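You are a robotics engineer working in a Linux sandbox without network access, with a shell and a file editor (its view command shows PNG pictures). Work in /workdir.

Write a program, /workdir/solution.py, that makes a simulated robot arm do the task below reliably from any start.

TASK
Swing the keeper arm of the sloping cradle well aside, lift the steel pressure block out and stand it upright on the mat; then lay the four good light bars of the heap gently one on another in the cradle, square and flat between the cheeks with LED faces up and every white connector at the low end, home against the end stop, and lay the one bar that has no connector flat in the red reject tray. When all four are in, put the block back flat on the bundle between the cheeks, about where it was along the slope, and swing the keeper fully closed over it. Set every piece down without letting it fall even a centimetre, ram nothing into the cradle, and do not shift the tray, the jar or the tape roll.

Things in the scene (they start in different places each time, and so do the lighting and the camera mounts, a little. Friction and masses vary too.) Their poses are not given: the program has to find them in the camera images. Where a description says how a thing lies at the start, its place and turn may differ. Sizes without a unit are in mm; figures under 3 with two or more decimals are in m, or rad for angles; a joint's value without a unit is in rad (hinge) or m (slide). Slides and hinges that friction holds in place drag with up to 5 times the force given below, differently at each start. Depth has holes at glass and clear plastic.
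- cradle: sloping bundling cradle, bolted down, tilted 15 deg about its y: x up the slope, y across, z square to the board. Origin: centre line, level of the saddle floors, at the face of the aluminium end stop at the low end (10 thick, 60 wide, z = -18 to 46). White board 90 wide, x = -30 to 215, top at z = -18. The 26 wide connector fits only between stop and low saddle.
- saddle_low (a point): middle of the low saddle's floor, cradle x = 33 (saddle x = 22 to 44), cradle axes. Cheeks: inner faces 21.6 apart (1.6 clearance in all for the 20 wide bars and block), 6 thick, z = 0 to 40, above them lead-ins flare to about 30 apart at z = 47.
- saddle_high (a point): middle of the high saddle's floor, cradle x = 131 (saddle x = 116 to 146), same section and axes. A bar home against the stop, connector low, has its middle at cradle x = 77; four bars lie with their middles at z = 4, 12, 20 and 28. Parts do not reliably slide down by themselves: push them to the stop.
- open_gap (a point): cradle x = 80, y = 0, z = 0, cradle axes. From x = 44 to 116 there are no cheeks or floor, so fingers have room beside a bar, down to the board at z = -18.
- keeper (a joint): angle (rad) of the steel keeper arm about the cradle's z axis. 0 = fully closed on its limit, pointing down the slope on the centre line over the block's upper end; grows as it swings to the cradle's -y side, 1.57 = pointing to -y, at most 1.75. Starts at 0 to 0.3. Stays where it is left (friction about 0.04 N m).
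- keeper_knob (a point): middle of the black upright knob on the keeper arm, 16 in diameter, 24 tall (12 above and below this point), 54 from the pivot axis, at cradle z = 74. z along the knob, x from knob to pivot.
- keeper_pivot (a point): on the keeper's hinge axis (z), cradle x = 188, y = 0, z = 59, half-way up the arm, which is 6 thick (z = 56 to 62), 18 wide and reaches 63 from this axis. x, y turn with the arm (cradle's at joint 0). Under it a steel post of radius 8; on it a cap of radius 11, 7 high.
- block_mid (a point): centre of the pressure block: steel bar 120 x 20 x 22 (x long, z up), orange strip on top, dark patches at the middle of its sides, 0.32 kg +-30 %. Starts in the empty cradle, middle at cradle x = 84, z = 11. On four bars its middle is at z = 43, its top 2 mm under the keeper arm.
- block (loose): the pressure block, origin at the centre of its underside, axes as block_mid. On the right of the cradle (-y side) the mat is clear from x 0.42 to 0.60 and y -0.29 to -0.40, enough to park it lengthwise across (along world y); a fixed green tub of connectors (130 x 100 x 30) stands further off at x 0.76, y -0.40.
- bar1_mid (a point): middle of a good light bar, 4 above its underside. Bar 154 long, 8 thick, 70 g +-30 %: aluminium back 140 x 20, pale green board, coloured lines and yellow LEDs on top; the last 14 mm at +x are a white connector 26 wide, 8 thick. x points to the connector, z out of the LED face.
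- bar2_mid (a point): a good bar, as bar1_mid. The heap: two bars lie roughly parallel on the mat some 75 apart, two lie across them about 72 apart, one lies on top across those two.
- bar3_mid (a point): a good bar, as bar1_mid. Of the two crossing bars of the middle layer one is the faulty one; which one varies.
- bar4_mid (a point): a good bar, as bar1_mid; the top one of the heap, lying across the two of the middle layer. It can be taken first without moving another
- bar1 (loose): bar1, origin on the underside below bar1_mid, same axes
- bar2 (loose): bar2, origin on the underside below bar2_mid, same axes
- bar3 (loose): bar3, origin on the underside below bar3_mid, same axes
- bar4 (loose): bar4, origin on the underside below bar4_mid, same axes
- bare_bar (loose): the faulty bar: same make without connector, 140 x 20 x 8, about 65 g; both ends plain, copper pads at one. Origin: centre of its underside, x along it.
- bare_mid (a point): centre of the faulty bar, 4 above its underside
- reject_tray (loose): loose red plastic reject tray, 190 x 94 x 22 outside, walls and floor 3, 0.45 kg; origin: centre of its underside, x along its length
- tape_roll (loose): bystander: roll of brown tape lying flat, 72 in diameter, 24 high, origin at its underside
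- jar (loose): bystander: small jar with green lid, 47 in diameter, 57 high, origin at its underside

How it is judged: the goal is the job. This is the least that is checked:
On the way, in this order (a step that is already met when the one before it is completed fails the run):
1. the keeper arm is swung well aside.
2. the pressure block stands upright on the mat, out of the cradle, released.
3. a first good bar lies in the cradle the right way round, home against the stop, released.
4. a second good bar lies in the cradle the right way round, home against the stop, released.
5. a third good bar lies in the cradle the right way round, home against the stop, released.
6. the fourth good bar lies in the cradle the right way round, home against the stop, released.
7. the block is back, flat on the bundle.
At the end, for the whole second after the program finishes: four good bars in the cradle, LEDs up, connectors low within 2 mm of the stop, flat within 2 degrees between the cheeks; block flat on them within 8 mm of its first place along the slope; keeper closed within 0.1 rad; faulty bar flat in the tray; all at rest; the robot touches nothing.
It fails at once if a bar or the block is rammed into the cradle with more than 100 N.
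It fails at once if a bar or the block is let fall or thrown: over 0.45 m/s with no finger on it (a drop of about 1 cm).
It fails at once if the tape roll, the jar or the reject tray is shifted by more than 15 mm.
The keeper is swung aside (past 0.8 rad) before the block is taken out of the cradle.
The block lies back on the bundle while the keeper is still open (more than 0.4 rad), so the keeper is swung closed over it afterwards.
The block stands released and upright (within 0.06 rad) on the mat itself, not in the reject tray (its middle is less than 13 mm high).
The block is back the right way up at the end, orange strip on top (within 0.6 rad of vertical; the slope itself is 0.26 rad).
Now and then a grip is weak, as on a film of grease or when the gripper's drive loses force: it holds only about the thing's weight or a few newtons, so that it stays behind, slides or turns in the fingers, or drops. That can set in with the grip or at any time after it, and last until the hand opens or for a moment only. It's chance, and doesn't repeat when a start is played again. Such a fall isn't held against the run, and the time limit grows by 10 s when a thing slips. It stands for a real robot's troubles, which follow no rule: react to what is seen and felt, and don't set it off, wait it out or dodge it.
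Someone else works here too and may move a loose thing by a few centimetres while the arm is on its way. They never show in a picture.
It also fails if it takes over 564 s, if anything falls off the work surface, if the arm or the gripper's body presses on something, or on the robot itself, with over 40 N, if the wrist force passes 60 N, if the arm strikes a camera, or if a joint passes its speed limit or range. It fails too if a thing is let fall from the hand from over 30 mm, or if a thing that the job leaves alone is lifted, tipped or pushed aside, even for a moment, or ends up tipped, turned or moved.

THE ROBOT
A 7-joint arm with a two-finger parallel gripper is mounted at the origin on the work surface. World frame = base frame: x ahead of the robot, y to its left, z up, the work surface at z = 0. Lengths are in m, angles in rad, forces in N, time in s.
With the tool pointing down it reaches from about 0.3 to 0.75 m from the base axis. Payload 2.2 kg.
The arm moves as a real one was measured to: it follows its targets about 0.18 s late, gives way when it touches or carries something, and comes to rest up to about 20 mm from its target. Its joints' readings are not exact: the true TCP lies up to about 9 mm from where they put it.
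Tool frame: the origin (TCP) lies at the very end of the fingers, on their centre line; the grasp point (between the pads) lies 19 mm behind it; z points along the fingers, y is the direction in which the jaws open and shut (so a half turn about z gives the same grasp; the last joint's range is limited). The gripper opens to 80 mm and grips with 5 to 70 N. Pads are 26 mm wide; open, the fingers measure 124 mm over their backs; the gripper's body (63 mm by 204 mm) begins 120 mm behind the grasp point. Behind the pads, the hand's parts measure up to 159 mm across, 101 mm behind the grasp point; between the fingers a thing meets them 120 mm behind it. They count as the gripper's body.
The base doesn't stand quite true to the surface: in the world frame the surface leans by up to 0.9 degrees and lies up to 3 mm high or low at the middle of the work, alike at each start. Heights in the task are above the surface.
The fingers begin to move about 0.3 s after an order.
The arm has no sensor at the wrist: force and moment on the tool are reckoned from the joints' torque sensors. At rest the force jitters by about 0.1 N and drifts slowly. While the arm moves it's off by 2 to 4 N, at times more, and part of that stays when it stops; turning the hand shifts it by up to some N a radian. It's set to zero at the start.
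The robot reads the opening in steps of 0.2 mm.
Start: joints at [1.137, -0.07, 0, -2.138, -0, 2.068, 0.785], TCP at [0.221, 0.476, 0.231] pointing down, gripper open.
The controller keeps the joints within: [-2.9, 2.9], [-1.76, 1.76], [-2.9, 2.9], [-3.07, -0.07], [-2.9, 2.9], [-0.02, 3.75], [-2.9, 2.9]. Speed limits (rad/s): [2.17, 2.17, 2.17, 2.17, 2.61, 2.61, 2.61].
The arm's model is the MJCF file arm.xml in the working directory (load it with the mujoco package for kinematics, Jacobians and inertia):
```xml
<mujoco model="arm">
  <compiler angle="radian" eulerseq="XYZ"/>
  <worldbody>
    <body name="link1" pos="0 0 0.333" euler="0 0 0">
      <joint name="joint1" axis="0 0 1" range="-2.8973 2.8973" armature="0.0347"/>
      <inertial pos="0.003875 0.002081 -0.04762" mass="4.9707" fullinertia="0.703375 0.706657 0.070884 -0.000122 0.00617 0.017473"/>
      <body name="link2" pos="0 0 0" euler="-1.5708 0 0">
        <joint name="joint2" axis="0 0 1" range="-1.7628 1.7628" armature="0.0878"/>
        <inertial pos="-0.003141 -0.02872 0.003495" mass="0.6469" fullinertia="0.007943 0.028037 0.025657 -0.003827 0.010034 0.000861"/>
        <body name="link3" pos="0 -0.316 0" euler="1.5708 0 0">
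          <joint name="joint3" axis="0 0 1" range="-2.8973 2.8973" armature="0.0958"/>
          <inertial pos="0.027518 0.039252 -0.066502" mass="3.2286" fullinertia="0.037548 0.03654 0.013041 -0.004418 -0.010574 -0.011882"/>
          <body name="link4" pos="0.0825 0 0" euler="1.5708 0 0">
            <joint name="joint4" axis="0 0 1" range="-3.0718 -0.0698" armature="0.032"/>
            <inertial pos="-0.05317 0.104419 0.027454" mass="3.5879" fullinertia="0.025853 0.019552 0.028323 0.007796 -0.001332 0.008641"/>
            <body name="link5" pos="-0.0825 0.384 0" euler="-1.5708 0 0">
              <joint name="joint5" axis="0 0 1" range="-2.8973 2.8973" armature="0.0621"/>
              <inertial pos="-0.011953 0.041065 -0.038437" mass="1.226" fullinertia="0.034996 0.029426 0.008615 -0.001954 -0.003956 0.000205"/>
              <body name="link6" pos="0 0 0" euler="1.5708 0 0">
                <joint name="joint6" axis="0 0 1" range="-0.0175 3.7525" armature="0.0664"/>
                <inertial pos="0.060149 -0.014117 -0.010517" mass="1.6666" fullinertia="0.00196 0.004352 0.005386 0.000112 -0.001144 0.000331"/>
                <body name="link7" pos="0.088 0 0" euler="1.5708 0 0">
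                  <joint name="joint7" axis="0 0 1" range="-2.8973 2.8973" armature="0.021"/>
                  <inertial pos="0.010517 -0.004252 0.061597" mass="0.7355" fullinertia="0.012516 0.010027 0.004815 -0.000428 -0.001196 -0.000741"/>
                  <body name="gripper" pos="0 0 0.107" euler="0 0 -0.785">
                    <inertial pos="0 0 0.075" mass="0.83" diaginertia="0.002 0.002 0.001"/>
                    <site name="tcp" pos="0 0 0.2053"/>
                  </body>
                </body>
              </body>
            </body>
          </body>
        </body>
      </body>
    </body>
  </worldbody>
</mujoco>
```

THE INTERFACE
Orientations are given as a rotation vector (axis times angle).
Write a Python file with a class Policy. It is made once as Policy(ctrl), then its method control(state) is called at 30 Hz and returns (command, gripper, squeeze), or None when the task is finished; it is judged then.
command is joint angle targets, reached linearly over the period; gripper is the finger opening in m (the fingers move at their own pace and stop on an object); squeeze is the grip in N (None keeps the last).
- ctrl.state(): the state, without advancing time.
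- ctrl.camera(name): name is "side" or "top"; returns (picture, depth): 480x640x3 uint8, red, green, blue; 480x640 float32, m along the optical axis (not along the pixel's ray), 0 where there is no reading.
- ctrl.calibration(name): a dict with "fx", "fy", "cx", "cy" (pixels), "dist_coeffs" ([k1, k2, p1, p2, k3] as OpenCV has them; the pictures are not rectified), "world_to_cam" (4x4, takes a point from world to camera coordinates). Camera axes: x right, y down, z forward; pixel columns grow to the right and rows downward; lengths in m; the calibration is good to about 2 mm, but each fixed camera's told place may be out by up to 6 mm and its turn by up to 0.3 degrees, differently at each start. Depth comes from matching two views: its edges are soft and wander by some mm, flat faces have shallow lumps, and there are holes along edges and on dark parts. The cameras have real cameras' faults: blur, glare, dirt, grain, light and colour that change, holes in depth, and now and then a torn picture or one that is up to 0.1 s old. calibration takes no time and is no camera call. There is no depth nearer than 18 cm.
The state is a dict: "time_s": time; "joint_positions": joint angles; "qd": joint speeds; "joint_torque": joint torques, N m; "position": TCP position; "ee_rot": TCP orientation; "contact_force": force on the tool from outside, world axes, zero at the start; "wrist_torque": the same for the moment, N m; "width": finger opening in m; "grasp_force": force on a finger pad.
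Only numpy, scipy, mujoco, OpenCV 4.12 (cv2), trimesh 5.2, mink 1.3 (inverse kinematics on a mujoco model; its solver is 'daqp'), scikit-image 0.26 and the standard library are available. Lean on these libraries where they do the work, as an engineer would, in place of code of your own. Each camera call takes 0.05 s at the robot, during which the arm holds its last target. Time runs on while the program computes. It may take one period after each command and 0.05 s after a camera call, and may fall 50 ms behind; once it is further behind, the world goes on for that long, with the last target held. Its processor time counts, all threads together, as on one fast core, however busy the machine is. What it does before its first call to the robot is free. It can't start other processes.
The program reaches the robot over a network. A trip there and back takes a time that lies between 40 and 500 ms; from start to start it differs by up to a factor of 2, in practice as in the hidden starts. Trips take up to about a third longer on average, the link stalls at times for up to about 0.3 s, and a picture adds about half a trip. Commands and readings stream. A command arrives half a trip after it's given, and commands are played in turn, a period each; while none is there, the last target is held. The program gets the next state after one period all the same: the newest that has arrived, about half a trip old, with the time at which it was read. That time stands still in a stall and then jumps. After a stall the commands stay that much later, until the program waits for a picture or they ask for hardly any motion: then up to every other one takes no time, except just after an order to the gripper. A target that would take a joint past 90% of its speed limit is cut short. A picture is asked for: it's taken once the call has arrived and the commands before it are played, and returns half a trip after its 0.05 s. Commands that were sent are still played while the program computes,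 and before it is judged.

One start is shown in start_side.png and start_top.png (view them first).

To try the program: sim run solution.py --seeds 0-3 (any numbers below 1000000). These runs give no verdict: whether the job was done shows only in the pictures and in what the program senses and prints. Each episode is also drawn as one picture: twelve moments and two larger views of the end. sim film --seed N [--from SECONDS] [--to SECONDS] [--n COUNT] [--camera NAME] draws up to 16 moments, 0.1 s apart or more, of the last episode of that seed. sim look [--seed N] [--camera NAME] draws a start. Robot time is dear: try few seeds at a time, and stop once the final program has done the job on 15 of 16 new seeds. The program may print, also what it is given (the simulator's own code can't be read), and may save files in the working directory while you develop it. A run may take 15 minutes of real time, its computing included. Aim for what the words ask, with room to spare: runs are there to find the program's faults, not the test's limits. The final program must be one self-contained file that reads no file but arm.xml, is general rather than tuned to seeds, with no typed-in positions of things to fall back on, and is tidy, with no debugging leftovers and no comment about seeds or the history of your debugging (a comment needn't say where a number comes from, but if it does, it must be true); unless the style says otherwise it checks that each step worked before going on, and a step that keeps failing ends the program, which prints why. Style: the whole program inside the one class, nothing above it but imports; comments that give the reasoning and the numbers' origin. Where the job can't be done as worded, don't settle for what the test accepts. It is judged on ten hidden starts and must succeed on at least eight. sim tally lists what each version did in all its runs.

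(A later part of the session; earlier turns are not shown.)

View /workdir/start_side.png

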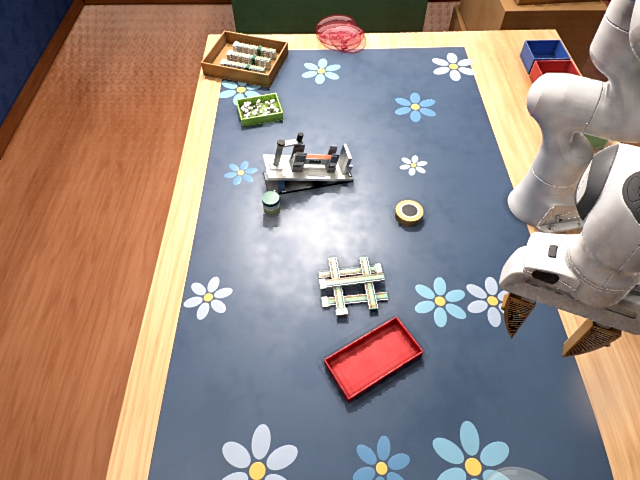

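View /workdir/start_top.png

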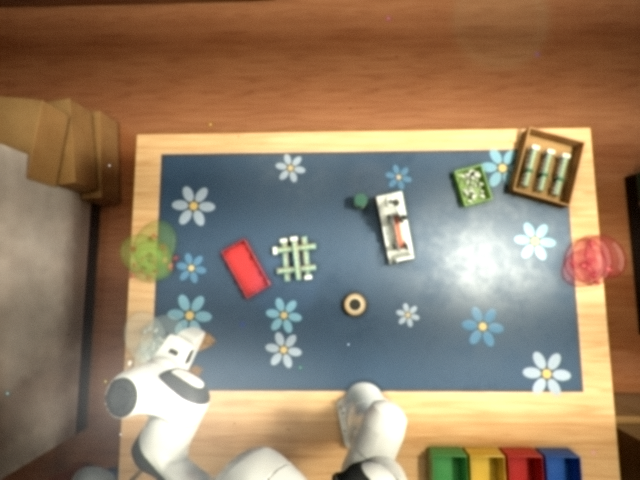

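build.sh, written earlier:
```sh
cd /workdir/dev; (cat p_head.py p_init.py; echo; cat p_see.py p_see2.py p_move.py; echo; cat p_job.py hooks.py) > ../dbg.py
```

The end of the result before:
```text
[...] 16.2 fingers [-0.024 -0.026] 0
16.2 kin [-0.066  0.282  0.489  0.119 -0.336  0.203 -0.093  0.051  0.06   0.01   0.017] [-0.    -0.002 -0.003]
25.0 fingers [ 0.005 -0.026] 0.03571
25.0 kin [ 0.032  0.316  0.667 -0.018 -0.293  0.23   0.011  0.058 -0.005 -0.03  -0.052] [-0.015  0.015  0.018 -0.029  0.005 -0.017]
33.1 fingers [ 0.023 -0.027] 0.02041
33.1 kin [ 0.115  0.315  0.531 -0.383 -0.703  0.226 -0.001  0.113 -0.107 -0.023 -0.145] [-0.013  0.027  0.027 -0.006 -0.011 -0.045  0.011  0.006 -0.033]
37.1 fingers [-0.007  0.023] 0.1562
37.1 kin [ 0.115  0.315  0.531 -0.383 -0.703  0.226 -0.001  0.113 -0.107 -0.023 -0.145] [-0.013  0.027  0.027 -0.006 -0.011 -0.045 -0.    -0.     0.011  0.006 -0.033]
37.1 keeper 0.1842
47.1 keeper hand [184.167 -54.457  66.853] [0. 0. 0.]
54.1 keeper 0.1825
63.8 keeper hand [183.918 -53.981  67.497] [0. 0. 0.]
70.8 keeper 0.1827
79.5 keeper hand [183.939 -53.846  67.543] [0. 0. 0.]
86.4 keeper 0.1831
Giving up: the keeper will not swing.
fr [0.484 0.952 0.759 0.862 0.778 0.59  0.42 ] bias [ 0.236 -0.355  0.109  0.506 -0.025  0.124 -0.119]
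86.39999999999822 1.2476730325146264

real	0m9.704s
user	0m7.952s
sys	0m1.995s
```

```bash
cd /workdir; python - <<'E'
s=open('dev/p_job.py').read()
s=s.replace('''        """From the near side, already turned, so that the piece's ends keep away from the keeper."""
''','')
s=s.replace('''        side = self.apply(np.linalg.inv(self.cradle), self.pose[:3])[1]
        via = [goal + np.r_[self.cradle[:3, 1] * np.sign(side) * 0.12, 0, 0, 0]] if abs(side) > 0.06 else []
        yield from self.travel(goal, 0.11, via)
''','''        yield from self.travel(goal, 0.11, self.beside_cradle(goal, self.pose))
''')
s=s.replace('''    def bring_over_cradle(''','''    def beside_cradle(self, over, away):
        """A piece comes to the cradle and leaves it sideways, without turning, so that its ends miss the keeper."""
        side = self.apply(np.linalg.inv(self.cradle), away[:3])[1]
        return [over + np.r_[self.cradle[:3, 1] * np.sign(side) * 0.12, 0, 0, 0]] if abs(side) > 0.06 else []

    def bring_over_cradle(''')
s=s.replace("yield from self.travel(self.carrying(mat, (0, 0, 0.03)), 0.15)","yield from self.travel(self.carrying(mat, (0, 0, 0.03)), 0.11, self.beside_cradle(self.pose, spot))")
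open('dev/p_job.py','w').write(s)
s=open('dev/dry.py').read()
s=s.replace("while (r:=","P.set_keeper=lambda sc,*a:(sc for _ in ()) and nk(sc)\ndef nk(sc):\n    return sc\n    yield\nwhile (r:=")
open('dev/dry.py','w').write(s)
E
sh dev/build.sh; python dev/dry.py 3 | grep -v -e face -e kin -e fingers | cut -c1-200 | head -40
```

```text
ID 6524
4.8 cradle [ 0.386 -0.248  0.038] -0.2411 0.56
4.8 bar True [0.67  0.116 0.016] -0.6766 [0.12  1.652 0.195] 0.7615
37.1 spot [ 0.332 -0.416  0.   ]
43.0 down [-0.266  0.392  3.353] 0
43.9 closed [-0.27   0.389  3.352] 0.02 0 [0. 0. 0.]
52.3 grip [-0.006  0.002  0.   ] 0 0 0.6286
52.3 grip2 [  -0.543    0.03  -358.763] 0.1364 0.5 0.6286
59.8 lowered False [-0.09  -0.196 -3.248] [0. 0. 0.]
68.3 stack [[-19.7, -13.4, -10.2, -13.3, 58.3], [-4.5, 23.3, 21.6, 21.2, 26.1]]
68.3 bar True [0.67  0.116 0.016] -0.6765 [0.121 1.654 0.195] 0.7615
76.3 hover [ 0.041 -0.038  0.211] 0.7706 0.9333 1
79.0 down [ 0.159  0.074 -2.463] 0
79.9 closed [ 0.161  0.076 -2.459] 0.02 0 [0. 0. 0.]
88.6 grip [-1.125  0.647 63.797] 0.03947 0 0.7451
88.6 grip2 [  25.109  -15.924 -201.472] 0.3947 0.2727 0.7451
90.2 above [-4.222  0.125 53.383] [0. 0. 0.]
93.8 lowered False [-3.84   0.114 -2.414] [0. 0. 0.]
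96.4 pushed 3 [ 9.785 -1.444 -6.868] [0. 0. 0.]
97.5 pushed 7 [ 22.223  -3.902 -11.011] [0. 0. 0.]
105.4 stack [[-19.7, -13.4, -10.2, -13.3, 58.3], [-4.5, 23.3, 21.6, 21.2, 26.1]]
105.4 bar True [0.67  0.116 0.016] -0.6765 [0.121 1.654 0.195] 0.7615
111.6 hover [ 0.041 -0.038  0.211] 0.7706 0.9333 1
114.3 down [-0.144 -0.197  0.922] 0
115.2 closed [-0.143 -0.197  0.922] 0.02 0 [0. 0. 0.]
122.7 grip [-1.262  0.637 63.358] 0.03947 0 0.7451
122.7 grip2 [  25.49   -16.027 -200.658] 0.3947 0.2727 0.7451
124.4 above [-4.111  0.049 45.419] [0. 0. 0.]
127.7 lowered False [-3.825  0.044 -2.424] [0. 0. 0.]
130.3 pushed 3 [ 9.135 -1.205 -7.409] [0. 0. 0.]
131.4 pushed 7 [ 21.305  -3.672 -11.643] [0. 0. 0.]
139.2 stack [[-19.7, -13.4, -10.2, -13.3, 58.3], [-4.5, 23.3, 21.6, 21.2, 26.1]]
139.2 bar True [0.67  0.116 0.016] -0.6765 [0.121 1.654 0.195] 0.7615
144.2 hover [ 0.041 -0.038  0.211] 0.7706 0.9333 1
146.9 down [ 0.178 -0.289  0.962] 0
147.9 closed [ 0.177 -0.29   0.961] 0.02 0 [0. 0. 0.]
155.4 grip [-1.095  0.63  62.966] 0.03947 0 0.7451
155.4 grip2 [  26.151  -15.878 -202.865] 0.3947 0.2727 0.7451
157.0 above [-4.252  0.036 37.393] [0. 0. 0.]
160.0 lowered False [-3.824  0.061 -2.416] [0. 0. 0.]
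```

```bash
cd /workdir; python - <<'E'
s=open('dev/p_move.py').read()
s=s.replace('''            self.bias = np.clip(self.bias + short, -1.5, 1.5)
            self.friction = np.clip(self.friction + short * self.slid, 0.5 * self.FRICTION, 1.5 * self.FRICTION)
''','''            if self.load > 1:  # the block's weight is not known well, and is no lesson for the empty arm
                self.load = np.clip(self.load + 700 * (self.pose[2] - self.reached()[2]), 2, 4.3)
            else:
                self.bias = np.clip(self.bias + short, -1.5, 1.5)
                self.friction = np.clip(self.friction + short * self.slid, 0.5 * self.FRICTION, 1.5 * self.FRICTION)
''')
open('dev/p_move.py','w').write(s)
E
sh dev/build.sh
cat > dev/view.py <<'E'
import sys; sys.path.insert(0,'.')
from v import *
def rd(id):
    f=open(f'data/run_{id}.pkl','rb'); R=[]
    while 1:
        try: R.append(pickle.load(f))
        except Exception: return R
def sheet(R,names=None,fn='o.png',t0=0,t1=1e9,size=(80,60),sc=5,cols=5):
    ims=[]
    for r in R:
        if r[0]=='fit' and (not names or r[1] in names) and t0<=r[2]<=t1:
            px,gd,_=r[3]; c=((px.min(0)+px.max(0))/2-np.array(size)/2).astype(int)
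            im=up(cv2.copyMakeBorder(r[4][...,::-1],100,100,100,100,0)[c[1]+100:c[1]+100+size[1],c[0]+100:c[0]+100+size[0]],sc)
            for p,g in zip(px,gd): cv2.circle(im,tuple(((p-c+.5)*sc).astype(int).tolist()),1,(0,200,0) if g else (0,0,255),-1)
            cv2.putText(im,'%s %.0f'%(r[1],r[2]),(3,15),0,.55,(0,255,255),2); ims.append(im)
    ims+=[ims[0]*0]*(-len(ims)%cols); cv2.imwrite(fn,np.vstack([np.hstack(ims[i:i+cols]) for i in range(0,len(ims),cols)]))
def trace(R,t0,t1,fn='o2.png'):
    L=[r[1] for r in R if r[0]=='st' and t0<=r[1]['time_s']<=t1]; g=lambda k:np.array([l[k] for l in L]); C=[r for r in R if r[0]=='ctx'][-1][2]
    a=(g('act')[:,:3]-C[:3,3])@C[:3,:3]*1000; rf=(g('ref')[:,:3]-C[:3,3])@C[:3,:3]*1000
    plot(g('time_s'),[('x',np.c_[a[:,0],rf[:,0]]),('y',np.c_[a[:,1],rf[:,1]]),('z',np.c_[a[:,2],rf[:,2]]),('rot err',np.clip(np.degrees(g('act')-g('ref'))[:,3:],-3,3)),('F',g('contact_force')@C[:3,:3]),('w',np.clip(np.c_[g('width'),g('open')]*1000,0,42)),('gf',g('grasp_force'))],tags=g('tag'),fn=fn,H=190)
E
time sim run dbg.py --seeds 0 | grep -v ' face '
```

```text
seed 0: ran (102.28 s, 1.91 s of it while the program computed)
  peaks (forces smoothed over 0.04 s; joint_speed as a share of its limit): {'wrist_N': 14.81, 'joint_speed': 0.56}
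  printed:
    ID 6524
    3.8 cradle [ 0.386 -0.249  0.037] -0.2412 0.4375
    3.8 bar True [0.67  0.116 0.016] -0.6764 [0.21  1.663 0.195] 0.7615
    13.2 fingers [0.011 0.005] 1
    13.2 kin [-8.518  0.315 -2.904 -0.785  1.926  2.41   1.169  0.63  -1.307  0.148 -0.685] [-0.059 -0.006  0.01 ]
    21.9 fingers [0.    0.002] 1
    21.9 kin [-7.87   1.334 -4.649  3.015 -0.211  1.904  1.468  0.434 -2.126 -0.4   -1.731] [-0.186  0.183  0.157 -0.31   0.017 -0.07 ]
    31.3 fingers [-0.001  0.001] 0.963
    31.3 kin [-5.036  0.443 -4.713  1.491 -4.045  3.397  2.178  1.799 -5.261 -0.253 -3.314] [-0.072  0.397 -0.105  0.175  0.162 -0.81   0.085  0.27  -0.445]
    35.3 fingers [0.    0.002] 0.9839
    35.3 kin [-3.192  0.837 -4.835  1.267 -6.857  3.925  2.718  0.877 -8.003  2.655 -4.059] [-0.201  0.275  0.345  0.884  0.248 -0.091 -0.365 -1.465  0.101 -0.073 -0.354]
    35.3 keeper 0.1861
    45.3 keeper hand [180.164 -50.345  66.2  ] [-3.101  0.246 -1.847]
    51.8 keeper 1.38
    51.8 spot [ 0.516 -0.136  0.   ]
    57.4 down [-0.1    0.56   2.932] 0
    58.5 closed [0.164 3.371 2.663] 0.01775 49.98 [ 1.995 -1.746  2.05 ]
    66.0 grip [-0.478  1.88  -0.711] 1 1 0.6286
    72.6 lowered False [ 1.429 -0.307  0.798] [ 1.11   2.139 -0.885]
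    80.2 stack [[-16.9, -16.1, -15.2, -16.0, 37.3], [-4.4, -19.1, -18.8, -14.4, 12.2]]
    80.2 bar True [0.67  0.116 0.016] -0.6772 [-0.054  1.673  0.195] 0.7706
    84.7 hover [-0.164  0.404  3.708] 0.7907 1 0.789
    87.3 down [-0.806  0.488  0.794] 0
    88.4 closed [-0.808  0.49   0.794] 0.01739 30 [-4.931 -2.042 -0.889]
    95.7 grip [-0.646  1.208 -5.242] 0.8684 0.6 0.7451
    98.3 above [-4.079  0.226 53.845] [-3.888  2.209 -1.751]
    100.6 lowered True [ 1.27  -2.318 29.331] [-2.578  1.581 -0.23 ]
    101 s: the piece caught on something on its way down
    Giving up: stuck with a piece in hand.
    fr [0.751 1.025 0.643 1.022 0.876 0.579 0.481] bias [-0.295 -0.117 -0.105  0.259 -0.049 -0.068  0.02 ]
seed 0 drawn, picture: /workdir/pics/film_7_0.png
1 run

real	2m59.728s
user	0m0.066s
sys	0m0.013s
```

```bash
cd /workdir; cat > a.py <<'E'
from dev.view import *
R=rd('6524'); sheet(R,size=(90,70),sc=5,cols=4); trace(R,96,102); trace(R,55,63,'o3.png')
cv2.imwrite('o2.png',np.vstack([cv2.imread('o2.png')[:,:1800],])) 
a=cv2.resize(cv2.imread('o2.png'),(950,1330),interpolation=cv2.INTER_AREA)
E
python a.py
```

View /workdir/o.png

View /workdir/o2.png

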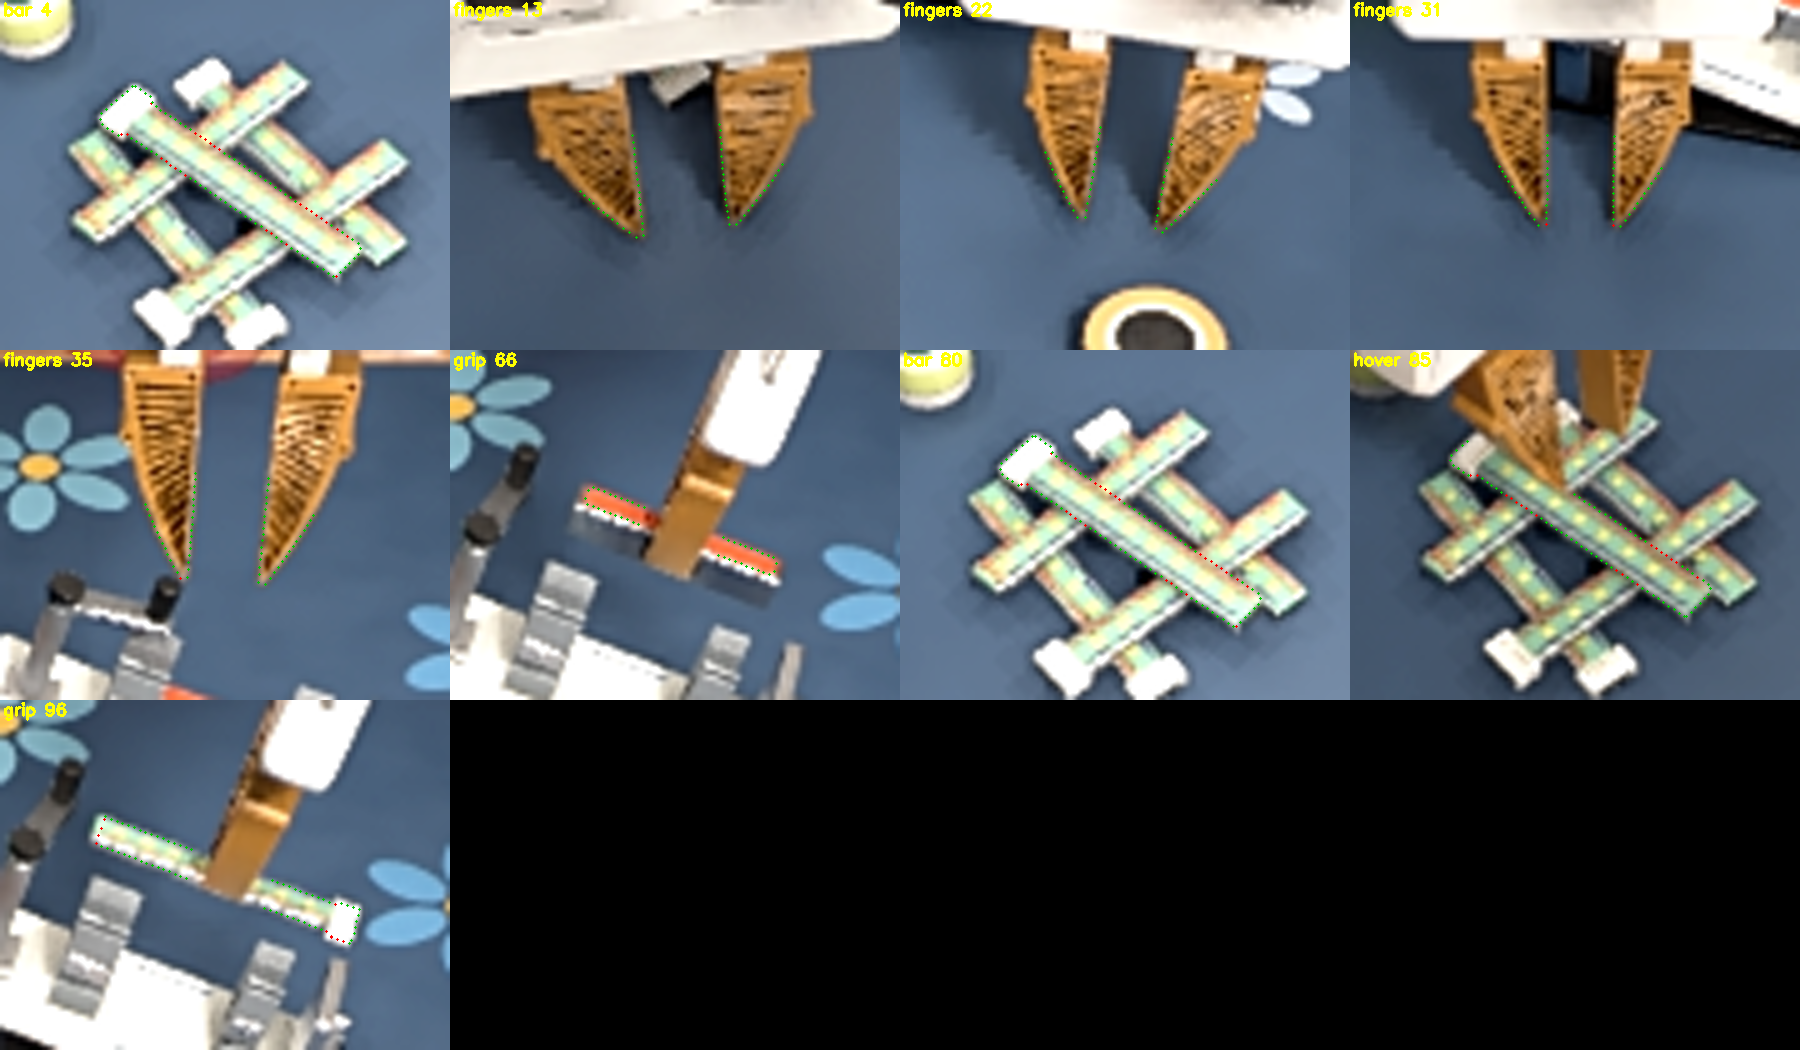

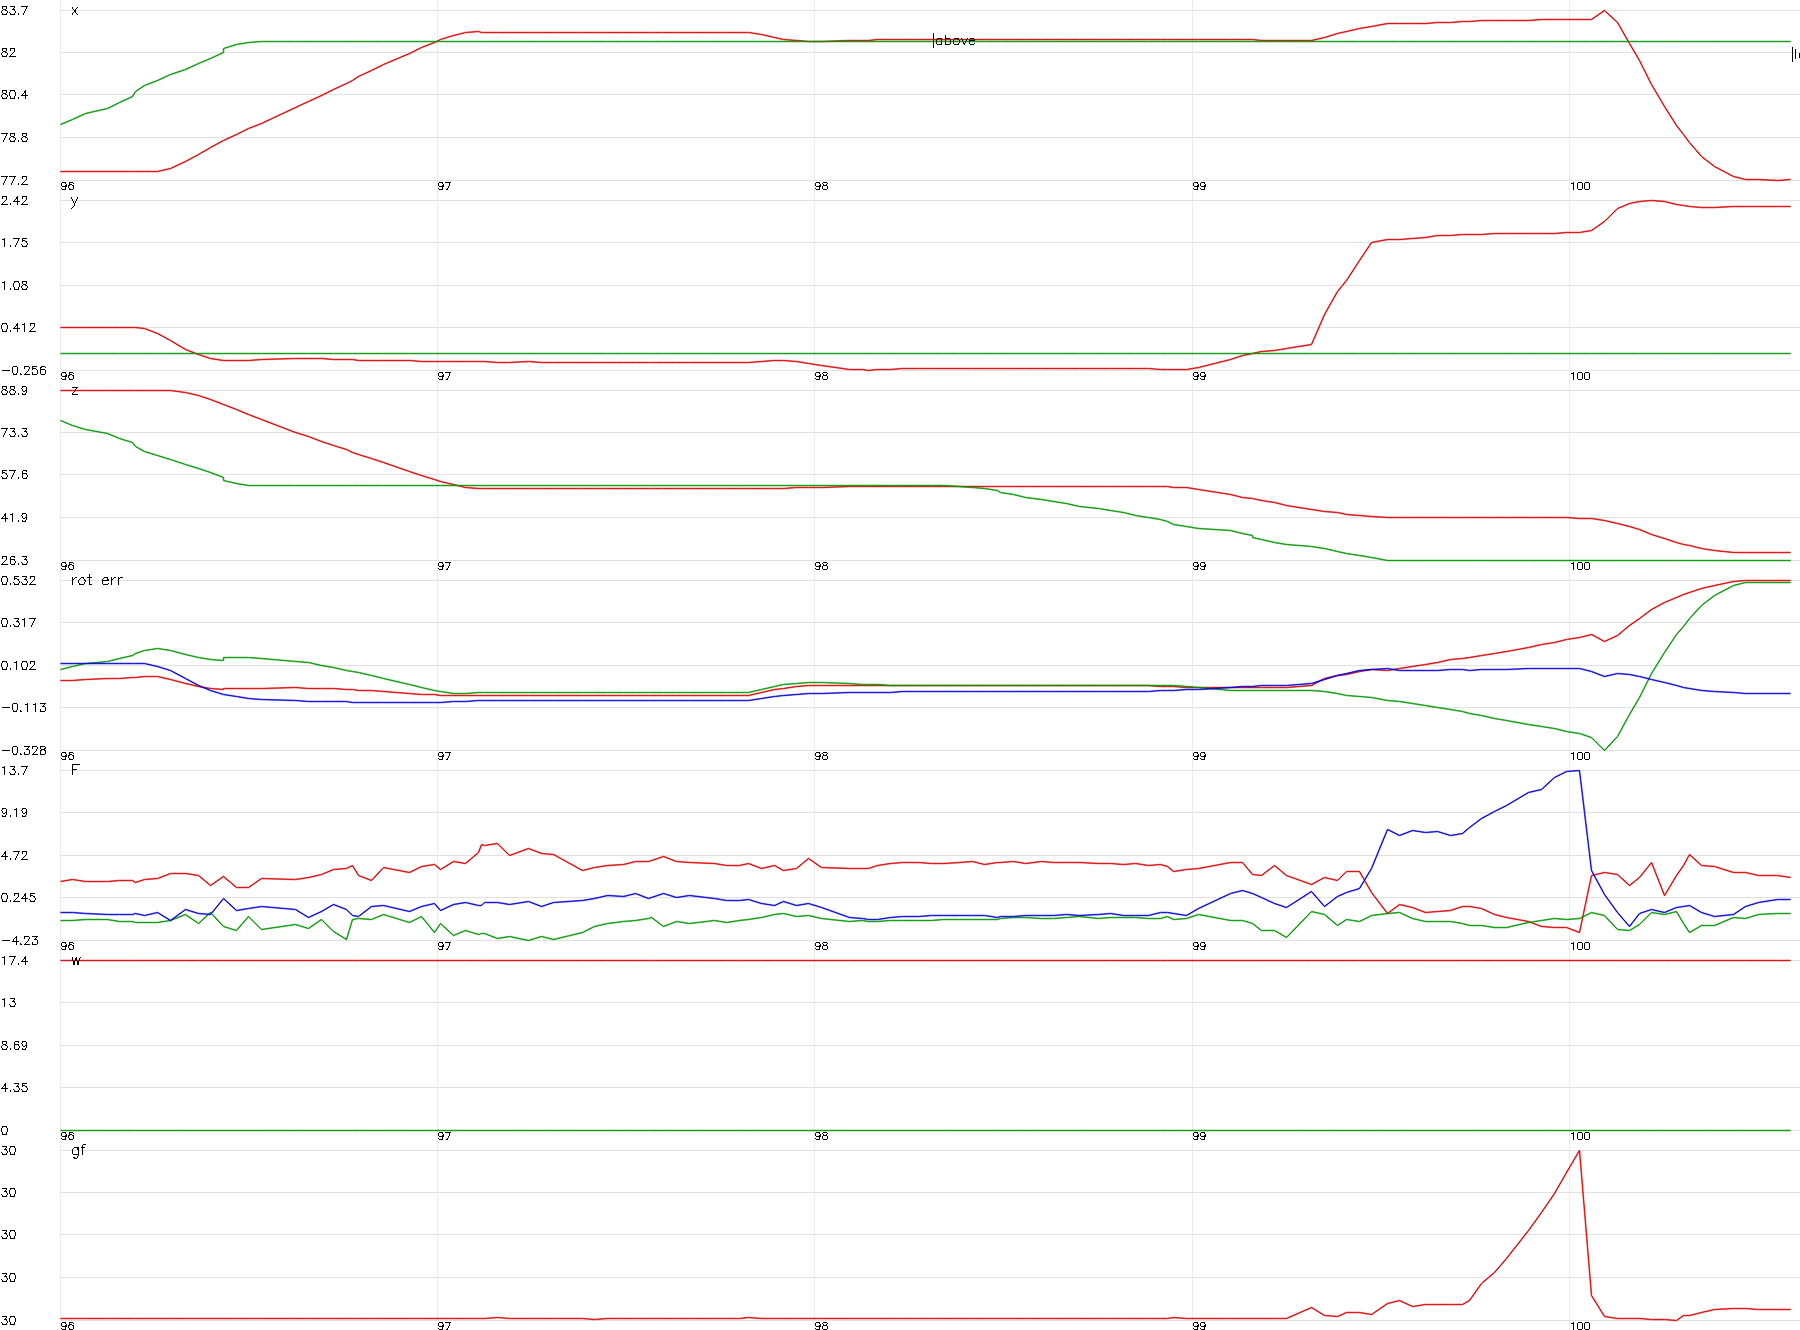

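```bash
cd /workdir; python - <<'E'
def sub(fn,*pairs):
    s=open(fn).read()
    for a,b in pairs:
        assert a in s,(fn,a); s=s.replace(a,b)
    open(fn,'w').write(s)
def between(fn,a,b,new):
    s=open(fn).read(); i=s.index(a); j=s.index(b,i) if b else len(s); open(fn,'w').write(s[:i]+new+s[j:])
open('dev/ed.py','w').write('''
def sub(fn,*pairs):
    s=open(fn).read()
    for a,b in pairs:
        assert a in s,(fn,a); s=s.replace(a,b)
    open(fn,'w').write(s)
def between(fn,a,b,new):
    s=open(fn).read(); i=s.index(a); j=s.index(b,i) if b else len(s); open(fn,'w').write(s[:i]+new+s[j:])
''')
sub('dev/p_see.py',
('''        x = np.zeros(len(spread) + 1)  # the last one: how far glare swells the shape, in pixels
        spread = np.r_[spread, 0.3]
''','''        # Two more parameters take up glare: it stretches a shape (a share of its length) and swells it (pixels).
        x = np.zeros(len(spread) + 2)
        spread = np.r_[spread, 0.012, 0.3]
'''),('x[:-1]','x[:-2]'),
("self.apply(place(x[:-2]), points)) + x[-1] * normals","self.apply(place(x[:-2]), points * (1 + x[-2], 1, 1))) + x[-1] * normals"),
("dbg=(pixels(x), good, x[-1])","dbg=(pixels(x), good, x[-2:])"),
("board = [self.lattice((-30, 215), (-45, 45), (-28, -18))]  # its thickness is as seen in pictures","board = [self.lattice((-122.5, 122.5), (-45, 45), (-26, -18))]  # its thickness is as judged from pictures\n        middle = self.frame((0.0925, 0, 0))"),
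("board, T, reach, lambda p: (p[:, 1] > 0.02) | (p[:, 0] > 0.15))\n            T = fit.pose","board, T @ middle, reach,\n                                 lambda p: (p[:, 1] > 0.025) | (p[:, 0] > 0.0575))\n            T = fit.pose @ np.linalg.inv(middle)"))
sub('dev/p_job.py',("((0, 0), (0, 1.5), (-15, 9.2), (-35, 18.8), (-55, 27), (-55, 0))","((0, 0), (0, 2.2), (-15, 9.9), (-35, 19.5), (-55, 27.5), (-55, 0))"))
between('dev/p_job.py',"    def pick(self","    def carrying(",'''    def grasp(self, piece, yaw):
        """Closes the fingers on the middle of a piece's sides."""
        T = piece.pose
        self.opening = 0.04
        yield from self.travel(self.pose_at(T, (0, 0, 0.06), yaw), 0.19)
        yield from self.settle(0.0015)
        if not piece.in_cradle:
            # Last look: someone may have moved it meanwhile.
            side = self.look()
            fit = self.fit_lying(side, piece.image(side), piece.shape, T)
            self.note("hover", fit.x * 1000, fit.support, fit.end_support, fit.seen, fit=fit, view=side)
            if fit.seen > 0.15 and (fit.support < 0.5 or np.linalg.norm(fit.x[:2]) > 0.004):
                raise self.Setback("the piece is no longer where it was seen")
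        grip = self.pose_at(T, (0, 0, piece.tip_height), yaw)
        yield from self.glide((self.pose_at(T, (0, 0, 0.028), yaw), 0.05), (grip, 0.025), until=self.touching)
        yield from self.rest()
        off = self.apply(np.linalg.inv(T), self.hand()[:3, 3])
        self.note("down", off * 1000, self.state["grasp_force"])
        if off[2] > piece.tip_height + 0.003:
            raise self.Setback("a finger came down on something")
        yield from self.jaws(0.0, piece.squeeze)
        self.note("closed", self.apply(np.linalg.inv(T), self.hand()[:3, 3]) * 1000, self.state["width"], self.state["grasp_force"], self.force())
        if not 0.012 < self.state["width"] < 0.0235:
            raise self.Setback("the fingers did not close on the piece")
        # The pads centre the piece and square it up, but leave it as it was along and up.
        seen = np.linalg.inv(self.hand()) @ T
        piece.grip = self.frame((seen[0, 3], 0, seen[2, 3]), 0 if seen[0, 0] > 0 else np.pi, np.arcsin(seen[2, 0]))
        self.held, self.load = piece, piece.weight
        self.adopt_pose()

    def pick(self, piece, yaw=None):
        yield from self.grasp(piece, yaw)
        yield from self.glide((self.backed_off(0.05 if piece.in_cradle else 0.02), 0.04))

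''')
sub('dev/p_job.py',('''    def yield_to_contact(self):
        """Takes the place where the hand has come to rest as its pose, so that it stores no spring force."""
        yield from self.rest()
''','''    def adopt_pose(self):
        """Takes the place where the hand has come to rest as its pose, so that it stores no spring force."""
'''),("        yield from self.yield_to_contact()\n        self.note(\"keeper hand\"","        yield from self.rest()\n        self.adopt_pose()\n        self.note(\"keeper hand\""))
between('dev/p_job.py',"    def check_grip(self","    def piece_in(",'''    def check_grip(self):
        """Sees how the piece really sits in the fingers: it may have slid or turned."""
        piece, side = self.held, self.look()
        hand, image = self.hand(), piece.image(side)

        def moved(along, across, up, tilt):
            return self.frame((along, across, up), 0, tilt) @ piece.grip

        def beside_fingers(points):
            return abs(points[:, 0]) > 0.022

        # A small miss up or down the picture is the hand's error across, which the slot's feel already allows for.
        fit = self.fit_outline(side, image, piece.shape, lambda x: hand @ moved(x[0], x[1], 0, x[2]),
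                               (0.004, 0.002, 0.03), beside_fingers, 2.5)
        self.note("grip", fit.x * 1000, fit.support, fit.end_support, fit.seen, fit.dbg[2], fit=fit, view=side)
        if fit.support > 0.7 and fit.end_support > 0.5 and abs(fit.x[1]) < 0.0045:
            piece.grip = moved(fit.x[0], 0, 0, fit.x[2])
            return True
        starts = list(itertools.product(np.arange(-0.033, 0.034, 0.003), np.arange(-0.012, 0.009, 0.004),
                                        np.arange(-0.6, 0.61, 0.05)))
        fits = []
        for turn in (0, np.pi):
            def place(x):
                return hand @ moved(x[0], 0, x[1], x[2]) @ self.frame((0, 0, 0), turn)

            start = self.best_contrast(side, image, piece.shape, place, starts, beside_fingers)
            fit = self.fit_outline(side, image, piece.shape, lambda x: place(start + x), (0.004, 0.003, 0.05),
                                   beside_fingers, 2.5)
            front = self.blueness(side, fit.pose, 70) - self.blueness(side, fit.pose, -70) if piece.good else 0
            fits.append((fit.support + fit.end_support + 2 * np.clip(front, -0.3, 0.3) - turn / 10, fit))
            self.note("grip2", (start + fit.x) * 1000, fit.support, fit.end_support, front, fit=fit, view=side)
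        fit = max(fits, key=lambda f: f[0])[1]
        if fit.support > 0.5:
            piece.grip = np.linalg.inv(hand) @ fit.pose
        return fit.support > 0.5

''')
between('dev/p_job.py',"    def lower_onto(self","    def beside_cradle(",'''    def lower_onto(self, T, aims=((0, 0),)):
        """Lowers the held piece until it rests on the xy plane of T. If it catches, tries the next of the aims."""
        for x, y in aims:
            height = self.piece_in(T)[2]
            if height > 0.0065:
                yield from self.glide((self.carrying(T, (x, y, height)), 0.02))
            # Aiming 3 mm too deep leaves the soft arm pressing with some 3 N.
            stopped = yield from self.glide((self.carrying(T, (x, y, 0.006)), 0.02), (self.carrying(T, (x, y, -0.003)), 0.012),
                                            until=self.pressed(6))
            yield from self.rest()
            self.note("lowered", stopped, self.piece_in(T) * 1000, T[:3, :3].T @ self.force())
            self.adopt_pose()
            if self.piece_in(T)[2] < 0.003:
                self.load = 0.0
                return
            yield from self.glide((self.backed_off(0.007), 0.02))
            yield from self.rest()
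        raise self.Setback("the piece keeps catching on its way down")

    def release(self):
        self.adopt_pose()
        self.held, self.load = None, 0.0
        yield from self.jaws(0.036)
        yield from self.glide((self.backed_off(0.05), 0.08))

    def feel_slot(self, block):
        """With the block still between the cheeks, finds the middle of its play across and in turn.

        The slot has 0.8 mm to spare on either side, less than the cameras can tell.
        """
        yield from self.glide((self.backed_off(0.027), 0.03))
        across, turn = np.r_[self.cradle[:3, 1] * 0.011, 0, 0, 0], np.r_[0, 0, 0, 0, 0, 0.04]
        middle = []
        for k, (swing, speed) in enumerate(((across, 0.025), (turn, 0.025))):
            centre, felt = self.pose.copy(), []
            for _ in itertools.chain(self.glide((centre + swing, speed)), self.glide((centre - swing, speed)),
                                     self.glide((centre, speed)), self.rest()):
                hand = np.linalg.inv(self.cradle) @ self.hand()
                felt.append((hand[1, 3], np.arctan(hand[1, 0] / hand[0, 0]))[k])
                yield
            middle.append((min(felt) + max(felt)) / 2)
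            self.note("slot", min(felt) * 1000, max(felt) * 1000)
            self.pose = centre
        pivot = self.frame((0.082, 0, 0))
        self.slot = self.cradle @ pivot @ self.frame((0, middle[0], 0), middle[1]) @ np.linalg.inv(pivot)
        yield from self.glide((self.carrying(self.slot, (0.084, 0, 0.055)), 0.03))

''')
between('dev/p_job.py',"    def bring_over_cradle(","    def attempt(",'''    def bring_over_cradle(self, seat):
        """Shows the piece to the side camera against the mat, then takes it to just above the lead-ins."""
        depth = self.apply(np.linalg.inv(self.slot), seat[:3, 3])[2]
        goal = self.carrying(seat, (0, 0, 0.088 - depth))
        yield from self.travel(goal, 0.11, self.beside_cradle(goal, self.pose))
        yield from self.settle(0.002, 1)
        if not (self.check_grip() or self.check_grip()):
            raise self.Setback("the piece cannot be made out in the fingers")
        return 0.055 - depth

    def put_in_slot(self, seat, along=0.0):
        entry = yield from self.bring_over_cradle(seat)
        yield from self.glide((self.carrying(seat, (along, 0, entry)), 0.05))
        yield from self.settle(0.0006)
        self.note("above", self.piece_in(seat) * 1000, seat[:3, :3].T @ self.force())
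        aims = np.array([(0, 0), (0, 0), (2.5, 1), (-2.5, -1), (2.5, -1.5), (-2.5, 1.5)]) / 1000
        yield from self.lower_onto(seat, aims + (along, 0))

    def seat_bar(self, layer):
        # Connector at the stop. It fits between stop and saddle up to 8 mm from home, so 4 mm is the safest.
        home = self.slot @ self.frame((0.077, 0, 0.008 * layer), np.pi)
        yield from self.put_in_slot(home, -0.004)
        down_slope = home[:3, 0]
        self.push = -1.0 * home[:3, 2]
        yield from self.glide((self.pose + np.r_[down_slope * (0.003 - self.piece_in(home)[0]), 0, 0, 0], 0.01))
        for newtons in (3, 7):
            self.push = newtons * down_slope - 1.0 * home[:3, 2]
            yield from self.hold(0.3)
            yield from self.rest()
            self.note("pushed", newtons, self.piece_in(home) * 1000, home[:3, :3].T @ self.force(), self.state["grasp_force"])
        yield from self.release()

''')
sub('dev/p_job.py',("        yield from self.pick(bar, None)","        yield from self.pick(bar)"),("self.pick(block, None)","self.pick(block)"),
('''        yield from self.pick(block, self.heading(self.cradle))
        taken_at = self.hand()
        yield from self.bring_over_cradle(block.pose)
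''','''        yield from self.grasp(block, self.heading(self.cradle))
        yield from self.feel_slot(block)
        yield from self.bring_over_cradle(self.slot @ self.frame((0.084, 0, 0)))
'''),
('''        seat = self.facing_easy(self.cradle @ self.frame((0.084, 0, 0.032)))
        yield from self.bring_over_cradle(seat)
        yield from self.glide((self.carrying(seat, (0, 0, 0.022)), 0.05))
        yield from self.settle()
        yield from self.lower_onto(seat)
''','''        yield from self.put_in_slot(self.facing_easy(self.slot @ self.frame((0.084, 0, 0.032))))
'''))
sub('dev/p_see2.py',("SimpleNamespace(pose=pose, in_cradle=in_cradle, shape=strip","SimpleNamespace(pose=pose, good=False, in_cradle=in_cradle, shape=strip"),
("p = p[(abs(p[:, 1]) < 0.005) & (p[:, 2] < 0.08)]","p = p[(abs(p[:, 1]) < 0.005) & (p[:, 2] < 0.08)]"),
("np.median(p[abs(p[:, 0] - x) < w, 2]) * 1000","np.percentile(np.r_[p[abs(p[:, 0] - x) < w, 2],-.02], 75) * 1000"))
E
sh dev/build.sh; python dev/dry.py 3 | grep -v -e face -e kin -e fingers | cut -c1-200 | head -20
```

```text
ID 6524
4.8 cradle [ 0.386 -0.247  0.038] -0.2422 0.56
4.8 bar True [0.67  0.116 0.016] -0.6766 [0.107 1.731 0.285] 0.7706
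37.1 spot [ 0.332 -0.416  0.   ]
43.0 down [-0.279  0.356  3.357] 0
43.9 closed [-0.282  0.354  3.356] 0.02 0 [0. 0. 0.]
48.4 slot -11.73 11.05
51.4 slot -43.52 33.44
56.0 grip [-0.002  0.023 -0.086] 0 0 0.6286 [-0.    -0.002]
56.0 grip2 [  -1.269   -7.113 -284.164] 0.1364 0.5 0
56.0 grip2 [  -1.269   -7.113 -284.164] 0.1364 0.5 0
56.8 grip [ 0.013 -0.028  0.177] 0 0 0.6286 [0.    0.002]
56.8 grip2 [  -1.164  -11.642 -192.985] 0.1364 0.5 0
56.8 grip2 [  -1.164  -11.642 -192.985] 0.1364 0.5 0
fr [0.789 0.871 0.766 1.127 0.772 0.616 0.422] bias [ 0.159 -0.229  0.116  0.226 -0.031  0.086 -0.038]
56.79999999999947 1.2476730325146264
```

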